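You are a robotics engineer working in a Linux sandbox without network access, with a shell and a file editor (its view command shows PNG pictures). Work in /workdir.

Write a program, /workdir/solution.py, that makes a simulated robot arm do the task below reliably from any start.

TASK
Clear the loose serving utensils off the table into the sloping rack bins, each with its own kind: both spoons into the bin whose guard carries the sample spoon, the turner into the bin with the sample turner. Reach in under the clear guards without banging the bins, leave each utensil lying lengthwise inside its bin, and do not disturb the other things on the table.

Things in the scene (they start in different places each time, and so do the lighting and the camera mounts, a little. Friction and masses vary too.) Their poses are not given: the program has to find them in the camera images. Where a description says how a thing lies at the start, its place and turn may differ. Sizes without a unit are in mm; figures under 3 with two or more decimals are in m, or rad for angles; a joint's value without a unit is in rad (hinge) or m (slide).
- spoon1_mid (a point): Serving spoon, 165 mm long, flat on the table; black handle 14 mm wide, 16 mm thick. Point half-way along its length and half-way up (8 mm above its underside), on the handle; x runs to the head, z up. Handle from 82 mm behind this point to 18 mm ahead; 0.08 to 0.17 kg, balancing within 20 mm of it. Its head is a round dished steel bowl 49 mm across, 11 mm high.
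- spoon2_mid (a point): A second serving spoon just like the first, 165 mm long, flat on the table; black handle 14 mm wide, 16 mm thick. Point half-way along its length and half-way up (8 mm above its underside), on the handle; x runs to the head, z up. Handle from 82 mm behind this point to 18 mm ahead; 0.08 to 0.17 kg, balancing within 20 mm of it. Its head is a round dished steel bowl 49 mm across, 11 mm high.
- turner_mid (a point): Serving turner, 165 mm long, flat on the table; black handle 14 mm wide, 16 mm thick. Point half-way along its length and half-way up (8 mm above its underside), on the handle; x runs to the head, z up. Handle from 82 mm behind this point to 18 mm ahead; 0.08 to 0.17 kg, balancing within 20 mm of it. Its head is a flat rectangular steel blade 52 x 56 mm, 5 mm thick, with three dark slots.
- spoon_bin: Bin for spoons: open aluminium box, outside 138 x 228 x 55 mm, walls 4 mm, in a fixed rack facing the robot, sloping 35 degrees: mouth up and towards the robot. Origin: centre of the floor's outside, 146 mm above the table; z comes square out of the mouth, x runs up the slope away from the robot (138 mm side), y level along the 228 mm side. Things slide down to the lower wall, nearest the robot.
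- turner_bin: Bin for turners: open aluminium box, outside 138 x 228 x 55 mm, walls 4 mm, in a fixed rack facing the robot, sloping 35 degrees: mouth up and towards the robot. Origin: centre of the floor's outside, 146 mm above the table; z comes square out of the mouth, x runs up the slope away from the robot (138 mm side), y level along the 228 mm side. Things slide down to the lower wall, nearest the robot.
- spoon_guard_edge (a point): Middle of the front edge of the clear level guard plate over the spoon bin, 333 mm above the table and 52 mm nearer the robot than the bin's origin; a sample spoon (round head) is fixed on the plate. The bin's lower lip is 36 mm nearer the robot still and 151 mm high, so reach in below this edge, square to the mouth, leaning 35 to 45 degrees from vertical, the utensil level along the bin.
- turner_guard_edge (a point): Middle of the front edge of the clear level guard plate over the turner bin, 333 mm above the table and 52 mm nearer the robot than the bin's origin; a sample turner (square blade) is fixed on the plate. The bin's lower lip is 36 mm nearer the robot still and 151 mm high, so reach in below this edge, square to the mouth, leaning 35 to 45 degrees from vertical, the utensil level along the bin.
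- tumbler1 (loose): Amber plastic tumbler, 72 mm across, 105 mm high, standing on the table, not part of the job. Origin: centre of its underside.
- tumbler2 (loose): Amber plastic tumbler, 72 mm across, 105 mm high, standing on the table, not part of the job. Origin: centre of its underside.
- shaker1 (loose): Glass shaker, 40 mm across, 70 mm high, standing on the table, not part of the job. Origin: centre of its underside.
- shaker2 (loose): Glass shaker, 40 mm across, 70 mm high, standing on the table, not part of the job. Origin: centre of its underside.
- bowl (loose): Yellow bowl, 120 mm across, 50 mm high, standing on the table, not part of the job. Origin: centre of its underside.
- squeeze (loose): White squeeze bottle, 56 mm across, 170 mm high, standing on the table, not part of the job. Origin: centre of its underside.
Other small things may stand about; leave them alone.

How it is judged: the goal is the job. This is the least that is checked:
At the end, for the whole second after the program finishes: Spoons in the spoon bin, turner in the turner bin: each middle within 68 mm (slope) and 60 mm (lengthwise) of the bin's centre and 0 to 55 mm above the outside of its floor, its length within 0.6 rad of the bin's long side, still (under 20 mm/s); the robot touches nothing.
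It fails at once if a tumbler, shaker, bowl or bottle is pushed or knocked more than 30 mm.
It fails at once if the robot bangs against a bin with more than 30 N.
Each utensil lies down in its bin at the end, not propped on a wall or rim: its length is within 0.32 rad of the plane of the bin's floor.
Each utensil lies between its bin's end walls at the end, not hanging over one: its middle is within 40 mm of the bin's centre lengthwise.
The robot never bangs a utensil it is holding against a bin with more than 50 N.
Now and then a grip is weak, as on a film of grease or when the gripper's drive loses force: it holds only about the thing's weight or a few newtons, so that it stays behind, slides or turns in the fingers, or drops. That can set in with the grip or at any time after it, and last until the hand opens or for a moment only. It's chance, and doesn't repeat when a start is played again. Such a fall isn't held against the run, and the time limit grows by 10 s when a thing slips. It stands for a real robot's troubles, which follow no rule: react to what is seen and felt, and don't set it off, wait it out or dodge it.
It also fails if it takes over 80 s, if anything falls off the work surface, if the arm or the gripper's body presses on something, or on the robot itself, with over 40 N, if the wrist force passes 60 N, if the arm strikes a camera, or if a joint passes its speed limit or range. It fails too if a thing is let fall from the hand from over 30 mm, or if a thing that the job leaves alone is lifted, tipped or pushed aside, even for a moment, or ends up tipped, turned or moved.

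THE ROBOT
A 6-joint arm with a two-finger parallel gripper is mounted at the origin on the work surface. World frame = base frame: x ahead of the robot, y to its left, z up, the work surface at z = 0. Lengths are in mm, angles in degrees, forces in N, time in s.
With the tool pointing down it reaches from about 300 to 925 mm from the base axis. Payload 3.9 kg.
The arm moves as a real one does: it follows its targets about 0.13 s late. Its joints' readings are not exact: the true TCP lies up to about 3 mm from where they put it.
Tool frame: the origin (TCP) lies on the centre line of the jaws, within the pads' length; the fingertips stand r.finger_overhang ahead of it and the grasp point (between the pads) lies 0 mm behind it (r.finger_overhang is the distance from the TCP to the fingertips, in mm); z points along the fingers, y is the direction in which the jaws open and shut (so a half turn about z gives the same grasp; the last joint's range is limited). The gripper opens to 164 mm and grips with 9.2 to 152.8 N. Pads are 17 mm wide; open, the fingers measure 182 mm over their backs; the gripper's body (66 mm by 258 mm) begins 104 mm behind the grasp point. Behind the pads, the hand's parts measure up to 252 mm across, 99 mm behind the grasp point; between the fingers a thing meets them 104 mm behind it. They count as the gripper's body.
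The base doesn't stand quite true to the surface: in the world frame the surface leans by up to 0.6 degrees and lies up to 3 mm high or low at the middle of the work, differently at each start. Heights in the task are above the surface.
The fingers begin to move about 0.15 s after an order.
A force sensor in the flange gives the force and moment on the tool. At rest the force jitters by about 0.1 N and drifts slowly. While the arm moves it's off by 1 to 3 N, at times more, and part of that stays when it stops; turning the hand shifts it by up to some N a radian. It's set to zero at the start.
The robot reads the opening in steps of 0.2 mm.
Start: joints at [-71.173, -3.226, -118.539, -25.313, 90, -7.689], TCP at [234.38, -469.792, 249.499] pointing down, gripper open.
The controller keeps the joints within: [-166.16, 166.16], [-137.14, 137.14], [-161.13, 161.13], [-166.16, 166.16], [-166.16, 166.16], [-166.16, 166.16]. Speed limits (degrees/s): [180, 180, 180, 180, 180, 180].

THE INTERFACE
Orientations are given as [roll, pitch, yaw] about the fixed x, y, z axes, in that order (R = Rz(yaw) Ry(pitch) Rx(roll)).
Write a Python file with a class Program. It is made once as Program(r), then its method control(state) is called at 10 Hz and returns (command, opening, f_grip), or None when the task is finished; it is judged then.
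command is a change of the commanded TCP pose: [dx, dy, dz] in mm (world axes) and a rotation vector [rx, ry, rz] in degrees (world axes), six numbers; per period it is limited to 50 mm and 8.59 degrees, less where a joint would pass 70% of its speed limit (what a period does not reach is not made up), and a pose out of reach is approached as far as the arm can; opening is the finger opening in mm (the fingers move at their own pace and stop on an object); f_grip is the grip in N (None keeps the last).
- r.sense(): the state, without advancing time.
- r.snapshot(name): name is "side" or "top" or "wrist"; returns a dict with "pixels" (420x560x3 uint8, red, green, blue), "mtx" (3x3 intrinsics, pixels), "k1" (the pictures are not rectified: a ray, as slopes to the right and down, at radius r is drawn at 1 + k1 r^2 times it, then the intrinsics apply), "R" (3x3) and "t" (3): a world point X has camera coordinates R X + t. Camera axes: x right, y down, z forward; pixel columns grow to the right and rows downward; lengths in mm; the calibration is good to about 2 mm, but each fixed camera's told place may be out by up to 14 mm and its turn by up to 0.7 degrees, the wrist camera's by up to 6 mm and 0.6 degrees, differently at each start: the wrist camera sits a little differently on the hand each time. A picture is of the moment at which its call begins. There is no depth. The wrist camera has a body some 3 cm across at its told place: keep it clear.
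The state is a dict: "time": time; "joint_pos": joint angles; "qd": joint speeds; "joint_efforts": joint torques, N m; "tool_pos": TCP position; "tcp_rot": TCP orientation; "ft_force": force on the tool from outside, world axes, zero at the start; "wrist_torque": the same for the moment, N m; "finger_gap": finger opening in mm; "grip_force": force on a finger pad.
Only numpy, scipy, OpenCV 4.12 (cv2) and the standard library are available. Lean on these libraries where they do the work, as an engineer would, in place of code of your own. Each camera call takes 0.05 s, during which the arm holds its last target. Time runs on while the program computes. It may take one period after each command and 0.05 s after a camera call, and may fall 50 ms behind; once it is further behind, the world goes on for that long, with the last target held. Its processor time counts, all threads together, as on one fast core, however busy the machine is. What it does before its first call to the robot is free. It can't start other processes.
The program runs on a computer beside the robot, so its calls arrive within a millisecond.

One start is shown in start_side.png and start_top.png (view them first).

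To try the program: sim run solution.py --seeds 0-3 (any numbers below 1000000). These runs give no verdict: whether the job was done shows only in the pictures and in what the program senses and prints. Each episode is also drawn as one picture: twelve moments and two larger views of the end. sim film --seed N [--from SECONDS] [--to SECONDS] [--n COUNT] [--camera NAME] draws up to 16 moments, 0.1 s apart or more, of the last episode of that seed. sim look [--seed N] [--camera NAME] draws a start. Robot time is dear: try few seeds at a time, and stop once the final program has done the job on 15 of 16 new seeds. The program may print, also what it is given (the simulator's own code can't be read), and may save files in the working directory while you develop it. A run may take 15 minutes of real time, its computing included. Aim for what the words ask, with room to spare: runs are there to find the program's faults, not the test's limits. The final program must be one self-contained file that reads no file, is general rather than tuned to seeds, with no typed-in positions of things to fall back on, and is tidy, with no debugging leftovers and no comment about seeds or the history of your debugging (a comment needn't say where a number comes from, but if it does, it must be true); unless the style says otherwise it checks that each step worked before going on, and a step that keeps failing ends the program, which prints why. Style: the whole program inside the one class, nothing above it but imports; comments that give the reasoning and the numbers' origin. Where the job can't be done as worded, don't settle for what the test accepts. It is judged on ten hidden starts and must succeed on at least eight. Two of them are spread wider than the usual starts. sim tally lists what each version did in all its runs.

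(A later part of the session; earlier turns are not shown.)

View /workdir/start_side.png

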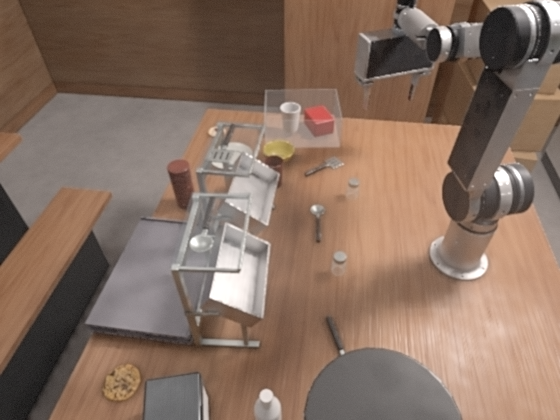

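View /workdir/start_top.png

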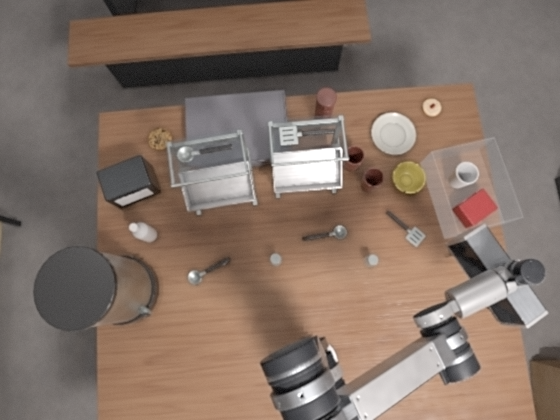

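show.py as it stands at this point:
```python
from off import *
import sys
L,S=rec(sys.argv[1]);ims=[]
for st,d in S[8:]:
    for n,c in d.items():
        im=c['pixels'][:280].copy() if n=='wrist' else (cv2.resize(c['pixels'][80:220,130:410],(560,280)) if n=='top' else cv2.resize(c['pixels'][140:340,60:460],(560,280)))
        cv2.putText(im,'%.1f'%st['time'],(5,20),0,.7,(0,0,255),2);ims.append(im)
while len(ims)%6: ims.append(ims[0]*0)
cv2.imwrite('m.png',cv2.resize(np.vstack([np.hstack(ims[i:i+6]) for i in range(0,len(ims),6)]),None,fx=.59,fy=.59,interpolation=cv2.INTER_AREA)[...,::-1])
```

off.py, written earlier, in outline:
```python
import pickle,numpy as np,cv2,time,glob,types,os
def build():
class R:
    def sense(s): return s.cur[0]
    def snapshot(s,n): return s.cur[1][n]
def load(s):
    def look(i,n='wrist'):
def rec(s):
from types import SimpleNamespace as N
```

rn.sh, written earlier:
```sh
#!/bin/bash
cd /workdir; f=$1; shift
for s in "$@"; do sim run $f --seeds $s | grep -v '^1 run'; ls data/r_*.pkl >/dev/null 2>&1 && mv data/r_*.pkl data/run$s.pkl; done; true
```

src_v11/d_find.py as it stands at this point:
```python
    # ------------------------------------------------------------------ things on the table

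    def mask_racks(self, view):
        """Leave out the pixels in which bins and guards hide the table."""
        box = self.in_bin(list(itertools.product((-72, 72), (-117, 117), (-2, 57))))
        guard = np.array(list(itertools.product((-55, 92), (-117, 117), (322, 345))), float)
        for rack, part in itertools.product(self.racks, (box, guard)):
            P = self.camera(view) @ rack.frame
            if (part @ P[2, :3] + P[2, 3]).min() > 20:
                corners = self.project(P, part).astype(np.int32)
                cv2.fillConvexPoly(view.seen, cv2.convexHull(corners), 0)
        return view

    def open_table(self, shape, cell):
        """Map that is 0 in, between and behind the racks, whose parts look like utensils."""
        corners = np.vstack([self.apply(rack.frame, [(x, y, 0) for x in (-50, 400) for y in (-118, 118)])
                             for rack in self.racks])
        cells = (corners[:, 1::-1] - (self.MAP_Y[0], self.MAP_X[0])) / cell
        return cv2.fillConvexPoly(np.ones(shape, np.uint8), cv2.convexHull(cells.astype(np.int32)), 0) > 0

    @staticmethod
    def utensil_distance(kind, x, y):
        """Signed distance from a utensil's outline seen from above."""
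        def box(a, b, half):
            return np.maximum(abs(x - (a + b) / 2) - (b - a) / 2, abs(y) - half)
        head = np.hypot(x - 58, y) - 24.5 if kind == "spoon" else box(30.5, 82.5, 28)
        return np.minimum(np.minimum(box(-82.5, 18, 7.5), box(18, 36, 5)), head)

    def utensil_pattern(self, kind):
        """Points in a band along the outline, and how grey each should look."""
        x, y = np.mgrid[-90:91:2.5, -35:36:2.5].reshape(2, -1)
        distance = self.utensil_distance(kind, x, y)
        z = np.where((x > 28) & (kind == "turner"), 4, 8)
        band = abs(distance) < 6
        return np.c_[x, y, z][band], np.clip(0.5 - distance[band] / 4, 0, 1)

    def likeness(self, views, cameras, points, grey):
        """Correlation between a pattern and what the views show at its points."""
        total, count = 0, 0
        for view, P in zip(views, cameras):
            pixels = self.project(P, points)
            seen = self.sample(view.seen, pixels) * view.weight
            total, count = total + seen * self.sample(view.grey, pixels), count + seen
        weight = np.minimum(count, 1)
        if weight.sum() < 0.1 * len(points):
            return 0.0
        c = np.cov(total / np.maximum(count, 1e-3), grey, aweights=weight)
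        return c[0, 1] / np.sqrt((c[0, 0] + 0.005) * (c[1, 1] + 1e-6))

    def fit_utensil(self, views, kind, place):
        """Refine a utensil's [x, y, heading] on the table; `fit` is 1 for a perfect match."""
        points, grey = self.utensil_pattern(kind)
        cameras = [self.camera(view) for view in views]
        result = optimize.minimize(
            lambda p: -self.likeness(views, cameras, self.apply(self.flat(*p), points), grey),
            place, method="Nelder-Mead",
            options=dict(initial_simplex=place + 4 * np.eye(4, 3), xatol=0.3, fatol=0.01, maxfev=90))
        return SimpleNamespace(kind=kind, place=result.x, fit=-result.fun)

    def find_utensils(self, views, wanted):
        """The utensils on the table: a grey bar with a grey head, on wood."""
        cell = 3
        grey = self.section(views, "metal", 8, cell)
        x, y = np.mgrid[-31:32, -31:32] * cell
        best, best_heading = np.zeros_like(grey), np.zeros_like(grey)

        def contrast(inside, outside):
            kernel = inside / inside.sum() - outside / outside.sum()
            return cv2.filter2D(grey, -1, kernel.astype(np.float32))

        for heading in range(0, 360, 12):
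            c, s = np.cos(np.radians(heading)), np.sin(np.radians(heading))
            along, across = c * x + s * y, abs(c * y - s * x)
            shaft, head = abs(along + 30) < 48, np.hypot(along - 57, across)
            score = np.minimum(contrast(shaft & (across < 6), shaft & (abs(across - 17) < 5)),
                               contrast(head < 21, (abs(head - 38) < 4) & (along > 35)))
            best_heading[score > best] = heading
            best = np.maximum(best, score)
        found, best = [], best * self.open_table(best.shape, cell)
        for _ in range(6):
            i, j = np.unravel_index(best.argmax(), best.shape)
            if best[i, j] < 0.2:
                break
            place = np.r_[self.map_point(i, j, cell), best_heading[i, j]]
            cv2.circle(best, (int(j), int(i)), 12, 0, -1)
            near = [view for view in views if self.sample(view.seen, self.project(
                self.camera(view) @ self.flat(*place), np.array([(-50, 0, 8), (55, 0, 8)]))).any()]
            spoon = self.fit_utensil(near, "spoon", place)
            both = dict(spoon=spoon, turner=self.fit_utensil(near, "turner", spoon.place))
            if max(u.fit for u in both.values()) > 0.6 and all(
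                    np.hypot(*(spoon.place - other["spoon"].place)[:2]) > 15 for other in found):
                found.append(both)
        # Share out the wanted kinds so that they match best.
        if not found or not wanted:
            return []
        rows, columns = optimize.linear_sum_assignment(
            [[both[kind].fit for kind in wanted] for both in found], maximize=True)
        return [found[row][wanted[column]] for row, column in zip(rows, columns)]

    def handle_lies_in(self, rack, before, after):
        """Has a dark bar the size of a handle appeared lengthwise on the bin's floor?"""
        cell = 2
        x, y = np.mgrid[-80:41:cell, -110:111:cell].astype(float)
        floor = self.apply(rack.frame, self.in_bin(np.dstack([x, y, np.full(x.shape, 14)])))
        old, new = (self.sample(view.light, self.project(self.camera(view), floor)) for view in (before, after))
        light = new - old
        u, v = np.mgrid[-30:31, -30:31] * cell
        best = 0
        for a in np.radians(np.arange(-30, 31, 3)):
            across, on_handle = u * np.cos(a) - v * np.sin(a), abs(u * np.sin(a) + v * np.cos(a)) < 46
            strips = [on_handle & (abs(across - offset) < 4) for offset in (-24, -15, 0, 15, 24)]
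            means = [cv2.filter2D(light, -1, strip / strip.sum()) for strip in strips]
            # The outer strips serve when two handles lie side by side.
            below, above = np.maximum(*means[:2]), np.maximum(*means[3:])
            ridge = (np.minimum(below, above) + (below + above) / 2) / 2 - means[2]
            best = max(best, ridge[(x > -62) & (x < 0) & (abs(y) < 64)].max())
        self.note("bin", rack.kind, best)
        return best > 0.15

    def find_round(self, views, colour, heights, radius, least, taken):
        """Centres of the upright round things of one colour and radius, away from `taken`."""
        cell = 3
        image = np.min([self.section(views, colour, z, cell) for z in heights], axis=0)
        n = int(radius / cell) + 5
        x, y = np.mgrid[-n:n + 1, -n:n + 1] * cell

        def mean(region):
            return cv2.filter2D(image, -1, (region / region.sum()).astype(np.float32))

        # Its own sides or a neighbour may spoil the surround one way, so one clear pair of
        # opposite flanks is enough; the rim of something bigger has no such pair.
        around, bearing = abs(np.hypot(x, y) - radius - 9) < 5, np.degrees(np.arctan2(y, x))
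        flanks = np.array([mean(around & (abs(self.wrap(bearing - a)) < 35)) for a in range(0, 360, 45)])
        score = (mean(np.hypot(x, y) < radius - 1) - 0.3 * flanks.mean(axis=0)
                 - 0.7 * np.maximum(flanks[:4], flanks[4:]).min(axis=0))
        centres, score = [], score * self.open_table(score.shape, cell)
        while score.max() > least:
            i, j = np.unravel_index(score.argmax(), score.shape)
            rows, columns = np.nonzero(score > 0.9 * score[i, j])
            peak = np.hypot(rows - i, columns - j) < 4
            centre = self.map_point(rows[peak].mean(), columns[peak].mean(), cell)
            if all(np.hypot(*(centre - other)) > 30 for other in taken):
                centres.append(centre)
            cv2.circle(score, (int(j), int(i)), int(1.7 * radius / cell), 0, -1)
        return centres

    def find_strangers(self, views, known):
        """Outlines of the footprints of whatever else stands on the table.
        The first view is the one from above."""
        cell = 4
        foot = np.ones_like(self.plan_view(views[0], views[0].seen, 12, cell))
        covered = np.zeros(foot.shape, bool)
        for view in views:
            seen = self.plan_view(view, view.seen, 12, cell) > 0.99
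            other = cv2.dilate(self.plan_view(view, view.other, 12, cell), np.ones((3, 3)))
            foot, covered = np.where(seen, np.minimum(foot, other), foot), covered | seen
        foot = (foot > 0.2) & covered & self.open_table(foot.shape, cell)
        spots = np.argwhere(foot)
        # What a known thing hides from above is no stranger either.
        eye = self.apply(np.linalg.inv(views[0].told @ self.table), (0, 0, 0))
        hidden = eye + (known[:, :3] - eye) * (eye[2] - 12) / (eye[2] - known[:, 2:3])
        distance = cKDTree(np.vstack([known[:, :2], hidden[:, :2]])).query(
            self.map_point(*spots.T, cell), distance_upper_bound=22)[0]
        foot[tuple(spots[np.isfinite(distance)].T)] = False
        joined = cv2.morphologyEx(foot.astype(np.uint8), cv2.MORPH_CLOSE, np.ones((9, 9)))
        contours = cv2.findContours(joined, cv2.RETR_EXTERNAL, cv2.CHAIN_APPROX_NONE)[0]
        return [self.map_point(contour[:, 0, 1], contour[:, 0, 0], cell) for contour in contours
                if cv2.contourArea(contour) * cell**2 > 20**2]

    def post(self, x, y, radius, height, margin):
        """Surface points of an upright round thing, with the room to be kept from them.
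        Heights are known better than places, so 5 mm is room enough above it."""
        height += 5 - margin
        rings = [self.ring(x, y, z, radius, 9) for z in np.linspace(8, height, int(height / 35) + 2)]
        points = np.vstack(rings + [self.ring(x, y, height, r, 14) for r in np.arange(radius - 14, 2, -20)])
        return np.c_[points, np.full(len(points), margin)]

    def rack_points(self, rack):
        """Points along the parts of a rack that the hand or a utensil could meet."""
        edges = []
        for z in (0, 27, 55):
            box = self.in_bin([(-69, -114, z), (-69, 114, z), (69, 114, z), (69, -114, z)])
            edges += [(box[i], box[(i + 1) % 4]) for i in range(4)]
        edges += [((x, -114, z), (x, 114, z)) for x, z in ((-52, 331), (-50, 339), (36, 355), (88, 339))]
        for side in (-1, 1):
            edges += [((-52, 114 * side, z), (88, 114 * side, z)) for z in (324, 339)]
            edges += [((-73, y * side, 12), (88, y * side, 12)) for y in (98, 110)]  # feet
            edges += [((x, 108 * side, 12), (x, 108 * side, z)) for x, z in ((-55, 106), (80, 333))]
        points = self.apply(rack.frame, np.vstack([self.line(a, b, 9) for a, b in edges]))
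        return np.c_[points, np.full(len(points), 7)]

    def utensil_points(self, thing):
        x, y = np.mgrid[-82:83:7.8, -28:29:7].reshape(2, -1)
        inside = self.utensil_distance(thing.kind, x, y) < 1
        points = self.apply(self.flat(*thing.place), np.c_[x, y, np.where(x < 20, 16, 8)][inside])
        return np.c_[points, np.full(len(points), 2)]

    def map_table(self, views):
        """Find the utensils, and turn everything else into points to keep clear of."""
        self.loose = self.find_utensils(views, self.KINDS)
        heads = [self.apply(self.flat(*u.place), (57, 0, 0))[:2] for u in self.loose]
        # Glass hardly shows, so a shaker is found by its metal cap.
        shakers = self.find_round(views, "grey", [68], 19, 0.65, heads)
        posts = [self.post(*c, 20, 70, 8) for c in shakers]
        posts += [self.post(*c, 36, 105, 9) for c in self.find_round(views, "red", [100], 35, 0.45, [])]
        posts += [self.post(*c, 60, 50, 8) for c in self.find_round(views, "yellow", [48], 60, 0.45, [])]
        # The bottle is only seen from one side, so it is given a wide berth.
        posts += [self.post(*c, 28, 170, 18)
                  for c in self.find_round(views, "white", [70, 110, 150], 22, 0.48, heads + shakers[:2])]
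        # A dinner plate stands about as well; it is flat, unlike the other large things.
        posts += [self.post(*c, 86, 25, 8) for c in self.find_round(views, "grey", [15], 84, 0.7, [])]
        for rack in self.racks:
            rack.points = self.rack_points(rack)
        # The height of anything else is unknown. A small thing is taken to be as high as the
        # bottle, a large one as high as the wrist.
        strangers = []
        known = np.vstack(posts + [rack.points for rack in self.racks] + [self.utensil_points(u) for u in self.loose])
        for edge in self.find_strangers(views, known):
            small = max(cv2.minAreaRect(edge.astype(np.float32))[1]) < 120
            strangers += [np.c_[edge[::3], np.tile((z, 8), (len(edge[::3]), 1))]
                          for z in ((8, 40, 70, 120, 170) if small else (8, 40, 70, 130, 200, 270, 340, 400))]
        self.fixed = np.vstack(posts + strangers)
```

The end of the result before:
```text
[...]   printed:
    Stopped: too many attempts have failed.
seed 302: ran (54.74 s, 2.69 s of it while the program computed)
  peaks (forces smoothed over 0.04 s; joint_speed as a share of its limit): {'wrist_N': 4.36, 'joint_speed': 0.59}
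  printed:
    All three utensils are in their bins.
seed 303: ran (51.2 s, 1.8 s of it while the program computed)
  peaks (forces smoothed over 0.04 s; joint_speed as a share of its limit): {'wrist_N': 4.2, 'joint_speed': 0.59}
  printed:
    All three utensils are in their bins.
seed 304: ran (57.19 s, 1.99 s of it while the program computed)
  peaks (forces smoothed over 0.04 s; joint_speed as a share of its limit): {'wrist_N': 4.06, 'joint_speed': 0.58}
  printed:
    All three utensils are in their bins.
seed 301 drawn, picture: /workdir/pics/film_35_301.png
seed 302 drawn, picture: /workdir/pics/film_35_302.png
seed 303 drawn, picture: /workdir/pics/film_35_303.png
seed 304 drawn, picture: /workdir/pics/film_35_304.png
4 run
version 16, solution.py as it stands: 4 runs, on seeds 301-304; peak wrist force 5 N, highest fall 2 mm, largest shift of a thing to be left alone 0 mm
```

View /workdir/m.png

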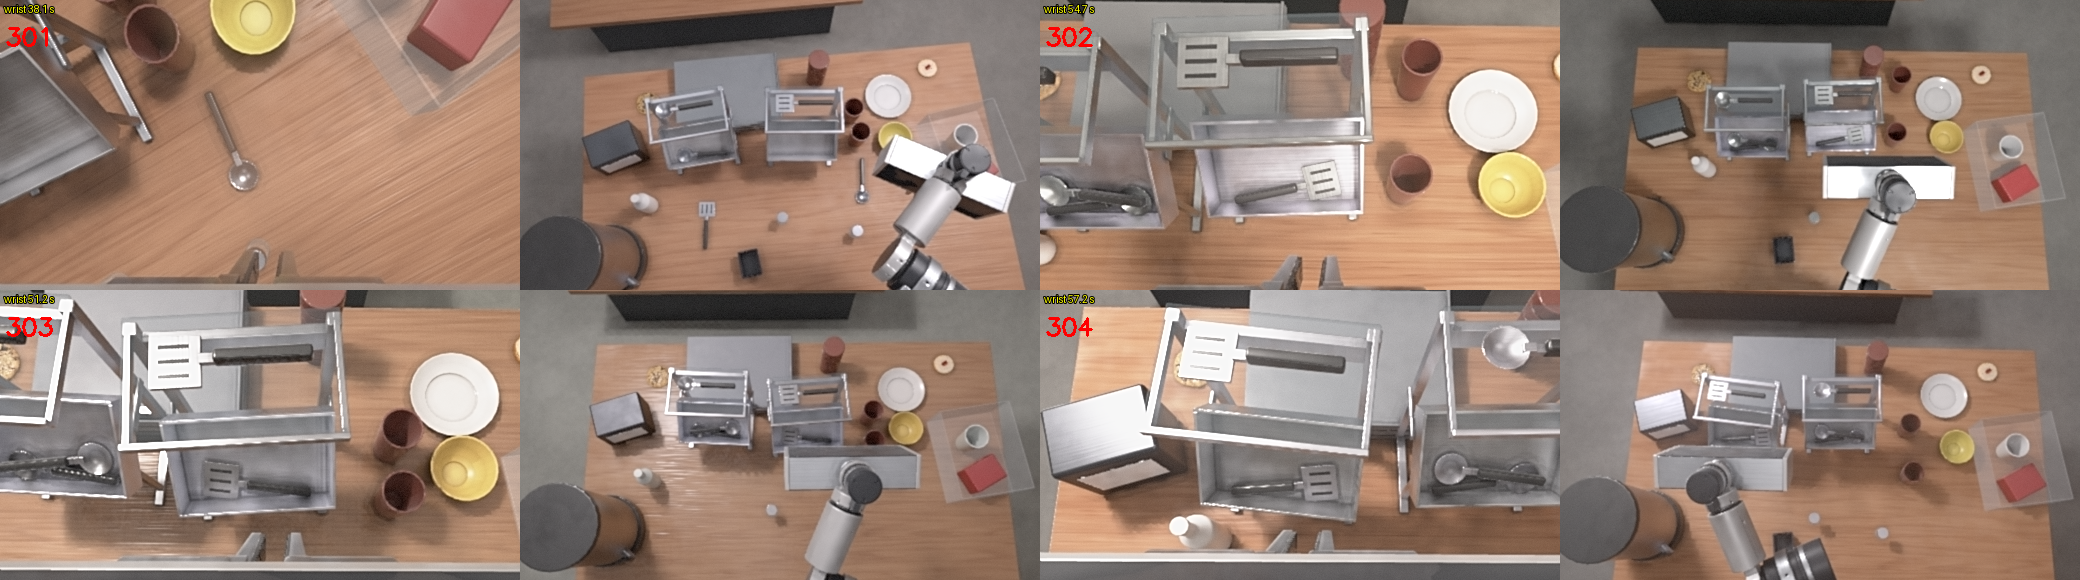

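```bash
cd /workdir && cat dev.py > sw.py; cat >> sw.py <<'E'
_Dev = Program
class Program(_Dev):
    n = 0
    def take(s, thing, hold, path):
        s.n += 1
        if s.n > 3: raise s.Trouble('test')
        print(round(s.state['time'],1), thing.kind, thing.place, thing.fit, vars(hold)); r = (yield from super().take(thing, hold, path)); print(r, thing.place); return r
E
./rn.sh sw.py 301; python3 show.py 301
```

View /workdir/m.png

```text
seed 301: ran (25.56 s, 2.01 s of it while the program computed)
  peaks (forces smoothed over 0.04 s; joint_speed as a share of its limit): {'wrist_N': 4.63, 'joint_speed': 0.57}
  printed:
    5.5 spoon [420.43 -34.35  51.09] 0.764428417208406 {'along': 2, 'twist': 0, 'flip': 0, 'pitch': 12, 'opening': 28.0, 'cost': 0.7957264957264958}
    True [420.88 -34.52  52.19]
    19.0 spoon [ 493.95 -251.86  171.28] 0.8012055416713191 {'along': 2, 'twist': 15, 'flip': 180, 'pitch': 0, 'opening': 31.472316961991243, 'cost': 2.533438298326378}
    False [ 402.41 -239.65  173.12]
    21.3 spoon [ 402.41 -239.65  173.12] 0.8012055416713191 {'along': 2, 'twist': 0, 'flip': 180, 'pitch': 0, 'opening': 28.0, 'cost': 1.5717207682262238}
    False [ 402.41 -239.65  173.12]
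    Stopped: test.
seed 301 drawn, picture: /workdir/pics/film_36_301.png
```

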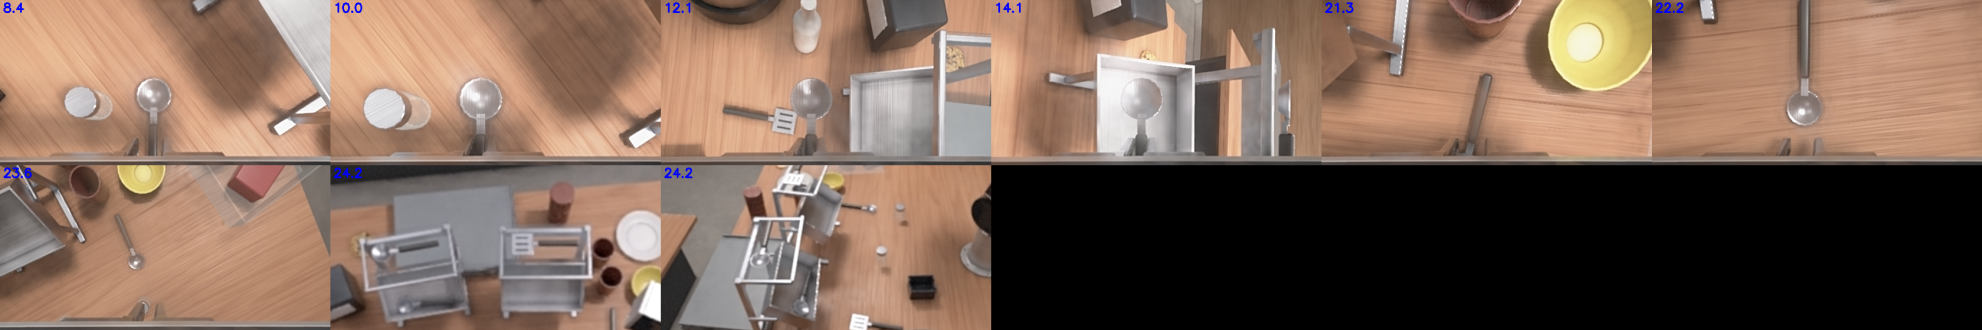

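```bash
cd /workdir && cat > t23.py <<'E'
from off import *
rows=[]
L,S=rec(301);T=[x[0]['time'] for x in S if 'wrist' in x[1]];print(T)
for t in (T[1],10.0,21.3,22.2):
  p,v=replay(301,t)
  g=lambda a:cv2.cvtColor((np.clip(a,0,1)*255).astype(np.uint8),8)
  rows.append(np.hstack([v.rgb[...,::-1],g(v.grey),g(v.dark),g((v.light-3)/2.5)])[:300])
cv2.imwrite('m.png',np.vstack(rows))
E
python3 t23.py
```

View /workdir/m.png

```text
[0.0, 1.2, 2.35, 3.3, 4.35, 5.5, 8.425, 9.975, 12.125, 14.075, 21.325, 22.2083, 23.5583]
```

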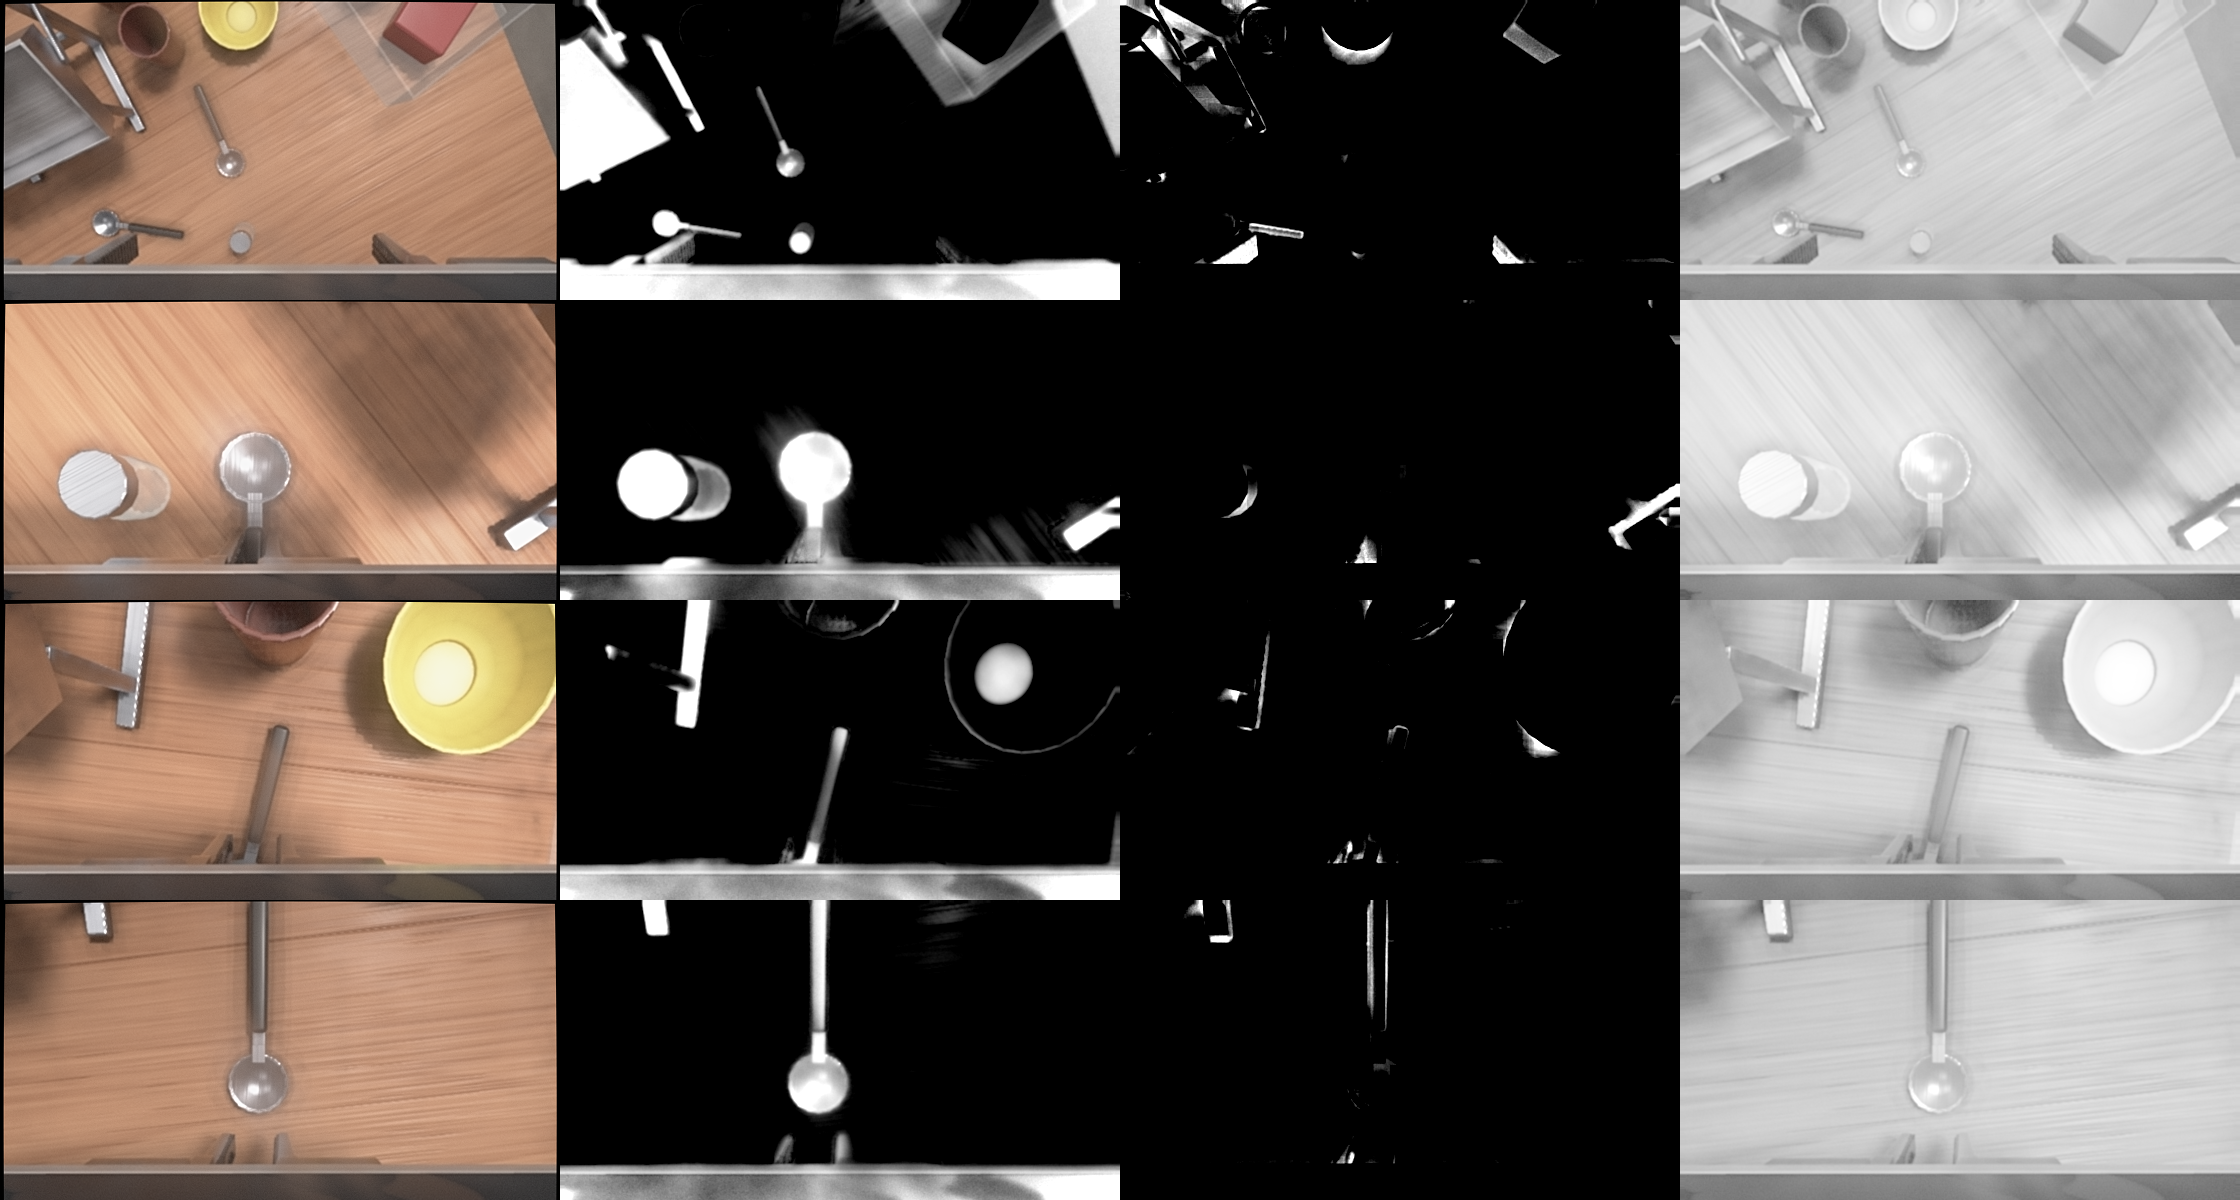

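```bash
cd /workdir && python3 - <<'E'
def edit(f,*pairs):
    s=open(f).read()
    for a,b in pairs:
        assert s.count(a)==1,(f,a,s.count(a))
        s=s.replace(a,b)
    open(f,'w').write(s)
edit('src/d_find.py',
('''        result = optimize.minimize(
            lambda p: -self.likeness(views, cameras, self.apply(self.flat(*p), points), grey),
            place, method="Nelder-Mead",
            options=dict(initial_simplex=place + 4 * np.eye(4, 3), xatol=0.3, fatol=0.01, maxfev=90))
        return SimpleNamespace(kind=kind, place=result.x, fit=-result.fun)
''','''
        def misfit(p):
            # A stub of handle fits anywhere along it, so the fit may not stray far from its start.
            strayed = max(np.hypot(*(p - place)[:2]) - 10, 0)
            return strayed / 60 - self.likeness(views, cameras, self.apply(self.flat(*p), points), grey)

        result = optimize.minimize(misfit, place, method="Nelder-Mead", options=dict(
            initial_simplex=place + 4 * np.eye(4, 3), xatol=0.3, fatol=0.01, maxfev=90))
        return SimpleNamespace(kind=kind, place=result.x, fit=-result.fun)
'''),
('''            total, count = total + seen * self.sample(view.grey, pixels), count + seen
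''','''            # Haze on a lens can halve a handle's greyness, so less than full grey counts as full.
            total = total + seen * np.minimum(self.GAIN * self.sample(view.grey, pixels), 1)
            count = count + seen
'''))
E
cat > t24.py <<'E'
from off import *
import sys
def survey(s):
    L,S=rec(s);r=R();r.cur=S[0];p=Program(r)
    def lk(i): r.cur=S[i];return p.look(list(S[i][1])[0])
    first,top=lk(0),lk(1);V=[lk(i) for i in range(2,7)];later=lk(7)
    p.calibrate(V[::2],V[1::2],top);p.read_samples(V[1::2]+[top]);p.mask_hand(first)
    for c in ('grey','white','metal','other'): setattr(top,c,np.minimum(getattr(top,c),getattr(later,c)))
    return p,[p.mask_racks(v) for v in [top,first]+V],S,lk
if __name__=='__main__':
  for s in (0,10,23,101,102,103,202,301):
    p,V,S,lk=survey(s)
    for G in (1,1.6):
        Program.GAIN=G;out=[];f=Program.fit_utensil
        p.fit_utensil=lambda v,k,pl:(u:=f(p,v,k,pl),out.append(u))[0]
        def show(tag): print(s,G,tag,[(a.place[:2].round().astype(int).tolist(),round(float(a.fit),2),round(float(b.fit),2)) for a,b in zip(out[::2],out[1::2])]);out.clear()
        p.find_utensils(V,p.KINDS);show('all')
        if G>1:
            for i in range(2,7): p.find_utensils([V[i]],p.KINDS);show(f'   {i}')
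E
python3 t24.py
```

```text
0 1 all [([451, 54], 0.75, 0.68), ([471, 329], 0.81, 0.69), ([597, -321], 0.7, 0.85), ([241, 558], 0.45, 0.41), ([362, 570], 0.38, 0.33), ([295, 546], 0.41, 0.37)]
0 1.6 all [([450, 55], 0.79, 0.72), ([471, 330], 0.84, 0.74), ([598, -321], 0.73, 0.86), ([240, 558], 0.47, 0.41), ([370, 577], 0.32, 0.29), ([285, 546], 0.37, 0.36)]
0 1.6    2 [([597, -322], 0.67, 0.87), ([454, 52], 0.85, 0.83), ([454, 86], 0.55, 0.51), ([465, -1], 0.38, 0.36), ([549, -361], 0.36, 0.31), ([459, -519], 0.32, 0.27)]
0 1.6    3 [([598, -322], 0.72, 0.81), ([849, -473], 0.16, 0.15), ([832, -323], 0.17, 0.14), ([660, -637], 0.24, 0.3), ([610, -304], 0.32, 0.3), ([573, -342], 0.5, 0.52)]
0 1.6    4 [([471, 331], 0.86, 0.72), ([450, 54], 0.85, 0.73), ([597, -322], 0.63, 0.75), ([484, 269], 0.3, 0.29), ([446, 75], 0.3, 0.28), ([552, -360], 0.41, 0.35)]
0 1.6    5 [([636, 593], 0.32, 0.25), ([792, 680], 0.3, 0.27), ([647, 554], 0.15, 0.13), ([742, 626], 0.28, 0.24), ([707, 610], 0.2, 0.31), ([690, 588], 0.15, 0.1)]
0 1.6    6 [([471, 329], 0.84, 0.71), ([450, 52], 0.89, 0.69), ([235, 560], 0.45, 0.42), ([368, 576], 0.34, 0.31), ([285, 546], 0.4, 0.37), ([327, 552], 0.4, 0.34)]
10 1 all [([491, 219], 0.89, 0.73), ([523, 29], 0.86, 0.72), ([452, -230], 0.51, 0.81), ([583, 76], 0.53, 0.43), ([440, 162], 0.36, 0.31), ([241, 558], 0.41, 0.38)]
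10 1.6 all [([491, 219], 0.89, 0.76), ([523, 29], 0.88, 0.76), ([453, -231], 0.57, 0.83), ([582, 76], 0.5, 0.42), ([444, 162], 0.37, 0.32), ([240, 559], 0.42, 0.38)]
10 1.6    2 [([523, 29], 0.9, 0.75), ([450, -232], 0.64, 0.9), ([520, -31], 0.37, 0.35), ([392, -641], 0.39, 0.35), ([521, 46], 0.3, 0.31), ([510, -519], 0.35, 0.31)]
10 1.6    3 [([524, 30], 0.86, 0.76), ([848, -472], 0.16, 0.15), ([522, -22], 0.39, 0.34), ([524, 48], 0.32, 0.31), ([800, -333], 0.18, 0.16), ([663, -646], 0.23, 0.38)]
10 1.6    4 [([522, 29], 0.9, 0.75), ([491, 219], 0.87, 0.75), ([451, -228], 0.61, 0.85), ([440, 166], 0.41, 0.36), ([273, 185], 0.46, 0.43), ([524, 260], 0.36, 0.31)]
10 1.6    5 [([581, 77], 0.49, 0.45), ([522, 29], 0.87, 0.68), ([641, 580], 0.31, 0.25), ([790, 675], 0.35, 0.34), ([561, 79], 0.21, 0.36), ([504, 236], 0.51, 0.45)]
10 1.6    6 [([491, 218], 0.92, 0.75), ([522, 28], 0.89, 0.72), ([582, 76], 0.51, 0.42), ([240, 558], 0.47, 0.4), ([332, 553], 0.43, 0.36), ([133, 592], 0.19, 0.3)]
23 1 all [([395, 186], 0.83, 0.73), ([503, -161], 0.85, 0.72), ([563, -344], 0.56, 0.83), ([558, -113], 0.54, 0.45), ([639, 584], 0.2, 0.19), ([242, 558], 0.48, 0.42)]
23 1.6 all [([395, 186], 0.85, 0.77), ([503, -161], 0.87, 0.76), ([563, -344], 0.63, 0.84), ([558, -113], 0.51, 0.45), ([639, 584], 0.21, 0.2), ([241, 558], 0.51, 0.43)]
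23 1.6    2 [([504, -160], 0.87, 0.75), ([564, -344], 0.65, 0.83), ([559, -112], 0.52, 0.45), ([390, -646], 0.35, 0.34), ([505, -215], 0.39, 0.34), ([582, -418], 0.11, 0.1)]
23 1.6    3 [([504, -162], 0.89, 0.8), ([564, -343], 0.62, 0.83), ([588, -377], 0.12, 0.11), ([850, -478], 0.16, 0.15), ([831, -329], 0.11, 0.15), ([616, -265], 0.17, 0.27)]
23 1.6    4 [([395, 186], 0.88, 0.75), ([561, -351], 0.66, 0.84), ([503, -162], 0.89, 0.76), ([504, -214], 0.4, 0.34), ([600, -324], 0.11, 0.29), ([431, 227], 0.39, 0.35)]
23 1.6    5 [([502, -162], 0.87, 0.8), ([638, 585], 0.25, 0.23), ([686, 572], 0.04, 0.07), ([793, 674], 0.29, 0.26), ([622, 671], 0.02, 0.1), ([745, 640], 0.26, 0.22)]
23 1.6    6 [([395, 185], 0.87, 0.76), ([240, 557], 0.5, 0.44), ([394, 606], 0.43, 0.38), ([323, 550], 0.38, 0.36), ([135, 591], 0.18, 0.24), ([359, 567], 0.36, 0.34)]
101 1 all [([515, 169], 0.87, 0.72), ([458, 78], 0.84, 0.72), ([527, -262], 0.51, 0.81), ([721, 560], 0.24, 0.25), ([547, 200], 0.31, 0.32), ([239, 556], 0.4, 0.37)]
101 1.6 all [([516, 169], 0.89, 0.76), ([459, 78], 0.86, 0.77), ([526, -262], 0.58, 0.81), ([721, 557], 0.26, 0.27), ([546, 199], 0.29, 0.3), ([238, 555], 0.44, 0.4)]
101 1.6    2 [([529, -257], 0.64, 0.89), ([515, 170], 0.82, 0.63), ([457, 79], 0.72, 0.62), ([610, -136], 0.33, 0.31), ([558, 108], 0.18, 0.18), ([585, -279], 0.37, 0.32)]
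101 1.6    3 [([543, -267], 0.71, 0.87), ([525, 159], 0.39, 0.6), ([850, -477], 0.16, 0.15), ([751, -420], 0.14, 0.15), ([703, -395], 0.0, -0.0), ([852, -330], 0.09, 0.15)]
101 1.6    4 [([458, 79], 0.89, 0.74), ([515, 170], 0.92, 0.75), ([525, -261], 0.61, 0.74), ([547, 200], 0.31, 0.32), ([431, 126], 0.39, 0.34), ([468, 54], 0.28, 0.27)]
101 1.6    5 [([515, 168], 0.83, 0.71), ([536, -267], 0.6, 0.76), ([660, 566], -0.04, 0.0), ([634, 586], 0.31, 0.23), ([745, 629], 0.11, 0.13), ([696, 626], 0.2, 0.3)]
101 1.6    6 [([517, 167], 0.91, 0.76), ([460, 75], 0.86, 0.79), ([239, 554], 0.49, 0.42), ([129, 588], 0.24, 0.29), ([481, 205], 0.39, 0.34), ([434, 120], 0.37, 0.33)]
102 1 all [([349, -417], 0.86, 0.7), ([447, 344], 0.52, 0.84), ([495, -123], 0.78, 0.68), ([638, 584], 0.21, 0.18), ([244, 557], 0.42, 0.39), ([825, -321], 0.15, 0.12)]
102 1.6 all [([349, -417], 0.9, 0.74), ([447, 344], 0.6, 0.85), ([495, -124], 0.82, 0.73), ([638, 584], 0.25, 0.22), ([243, 557], 0.44, 0.4), ([823, -320], 0.15, 0.12)]
102 1.6    2 [([495, -122], 0.86, 0.72), ([349, -418], 0.89, 0.73), ([597, -375], 0.21, 0.17), ([489, -556], 0.41, 0.41), ([570, -124], 0.27, 0.23), ([453, -577], 0.36, 0.34)]
102 1.6    3 [([852, -474], 0.16, 0.15), ([603, -365], 0.17, 0.23), ([818, -319], 0.16, 0.13), ([643, -340], 0.12, 0.14), ([717, -333], 0.06, 0.05), ([811, -451], 0.16, 0.14)]
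102 1.6    4 [([448, 343], 0.67, 0.89), ([495, -124], 0.84, 0.74), ([351, -399], 0.66, 0.66), ([353, -312], 0.51, 0.43), ([489, -108], 0.53, 0.62), ([358, -288], 0.29, 0.38)]
102 1.6    5 [([640, 578], 0.25, 0.22), ([570, 26], 0.14, 0.43), ([785, 658], 0.09, 0.06), ([707, 573], 0.22, 0.22), ([744, 592], 0.3, 0.32), ([582, 87], 0.35, 0.34)]
102 1.6    6 [([448, 343], 0.6, 0.87), ([241, 557], 0.46, 0.4), ([381, 591], 0.35, 0.33), ([286, 545], 0.41, 0.38), ([134, 588], 0.17, 0.26), ([410, 655], 0.4, 0.34)]
103 1 all [([504, 192], 0.85, 0.69), ([351, -358], 0.79, 0.69), ([457, -164], 0.46, 0.79), ([347, -281], 0.37, 0.33), ([350, -361], 0.61, 0.69), ([850, -324], 0.14, 0.12)]
103 1.6 all [([504, 192], 0.89, 0.71), ([351, -358], 0.84, 0.73), ([455, -164], 0.55, 0.82), ([347, -281], 0.42, 0.36), ([348, -373], 0.51, 0.7), ([849, -322], 0.14, 0.13)]
103 1.6    2 [([350, -359], 0.83, 0.72), ([459, -163], 0.62, 0.84), ([500, 178], 0.4, 0.6), ([346, -274], 0.31, 0.32), ([347, -377], 0.47, 0.63), ([476, -176], 0.49, 0.7)]
103 1.6    3 [([848, -321], 0.17, 0.14), ([850, -473], 0.16, 0.15), ([748, -448], 0.16, 0.14), ([737, -363], 0.17, 0.14), ([658, -631], 0.25, 0.3), ([508, 195], 0.6, 0.61)]
103 1.6    4 [([454, -165], 0.6, 0.87), ([505, 193], 0.88, 0.7), ([349, -359], 0.9, 0.69), ([346, -283], 0.45, 0.4), ([470, -175], 0.5, 0.79), ([346, -376], 0.49, 0.62)]
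103 1.6    5 [([504, 194], 0.88, 0.75), ([785, 675], 0.34, 0.35), ([497, 152], 0.39, 0.38), ([587, 303], 0.5, 0.45), ([533, 570], 0.3, 0.31), ([713, 576], 0.35, 0.38)]
103 1.6    6 [([504, 192], 0.93, 0.73), ([216, 565], 0.33, 0.41), ([134, 590], 0.23, 0.25), ([586, 65], 0.34, 0.36), ([548, 300], 0.33, 0.3), ([522, 241], 0.39, 0.34)]
202 1 all [([425, -354], 0.92, 0.72), ([487, -99], 0.85, 0.69), ([474, 281], 0.53, 0.8), ([303, 547], 0.44, 0.42), ([721, 558], 0.24, 0.24), ([237, 561], 0.39, 0.35)]
202 1.6 all [([425, -355], 0.93, 0.74), ([487, -98], 0.89, 0.74), ([474, 282], 0.6, 0.8), ([300, 546], 0.42, 0.41), ([720, 555], 0.27, 0.26), ([239, 560], 0.4, 0.37)]
202 1.6    2 [([487, -98], 0.9, 0.75), ([425, -355], 0.93, 0.74), ([398, -638], 0.42, 0.33), ([582, -136], 0.44, 0.4), ([513, -519], 0.35, 0.32), ([460, -527], 0.4, 0.34)]
202 1.6    3 [([839, -333], 0.11, 0.15), ([848, -475], 0.16, 0.15), ([661, -637], 0.25, 0.32), ([775, -451], 0.13, 0.15), ([701, -526], 0.27, 0.22), ([724, -582], 0.23, 0.22)]
202 1.6    4 [([424, -356], 0.93, 0.71), ([486, -98], 0.92, 0.73), ([474, 281], 0.64, 0.76), ([267, 197], 0.31, 0.31), ([470, -328], 0.38, 0.34), ([513, 226], 0.31, 0.27)]
202 1.6    5 [([667, 509], 0.05, 0.09), ([787, 674], 0.25, 0.34), ([711, 588], 0.27, 0.23), ([653, 543], 0.26, 0.24), ([757, 590], 0.19, 0.2), ([640, 584], 0.33, 0.28)]
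202 1.6    6 [([474, 282], 0.61, 0.86), ([310, 548], 0.44, 0.41), ([236, 561], 0.42, 0.4), ([373, 581], 0.38, 0.37), ([395, 609], 0.51, 0.45), ([409, 644], 0.48, 0.42)]
301 1 all [([422, -33], 0.71, 0.67), ([494, -252], 0.8, 0.7), ([395, 314], 0.35, 0.71), ([637, 586], 0.21, 0.18), ([852, -470], 0.13, 0.11), ([379, 317], 0.29, 0.7)]
301 1.6 all [([422, -33], 0.75, 0.73), ([494, -252], 0.83, 0.75), ([395, 313], 0.41, 0.73), ([637, 587], 0.25, 0.22), ([852, -473], 0.14, 0.13), ([379, 318], 0.37, 0.71)]
301 1.6    2 [([421, -34], 0.82, 0.72), ([586, -141], 0.32, 0.31), ([490, -557], 0.45, 0.44), ([481, -249], 0.43, 0.56), ([345, -115], 0.23, 0.27), ([571, -372], 0.02, 0.01)]
301 1.6    3 [([851, -473], 0.16, 0.15), ([628, -335], 0.13, 0.12), ([848, -321], 0.15, 0.17), ([586, -365], 0.01, 0.02), ([602, -266], 0.35, 0.36), ([519, -256], 0.56, 0.49)]
301 1.6    4 [([494, -252], 0.85, 0.74), ([393, 317], 0.6, 0.86), ([420, -34], 0.85, 0.72), ([545, -260], 0.4, 0.33), ([640, -291], 0.17, 0.15), ([332, 323], 0.45, 0.37)]
301 1.6    5 [([637, 596], 0.29, 0.23), ([757, 599], 0.23, 0.24), ([544, -260], 0.6, 0.59), ([788, 686], 0.35, 0.29), ([518, -257], 0.64, 0.6), ([702, 573], 0.1, 0.07)]
301 1.6    6 [([362, 570], 0.37, 0.36), ([410, 655], 0.42, 0.36), ([133, 590], 0.2, 0.28), ([399, 618], 0.41, 0.34), ([333, 553], 0.4, 0.38), ([353, 637], 0.23, 0.25)]
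```

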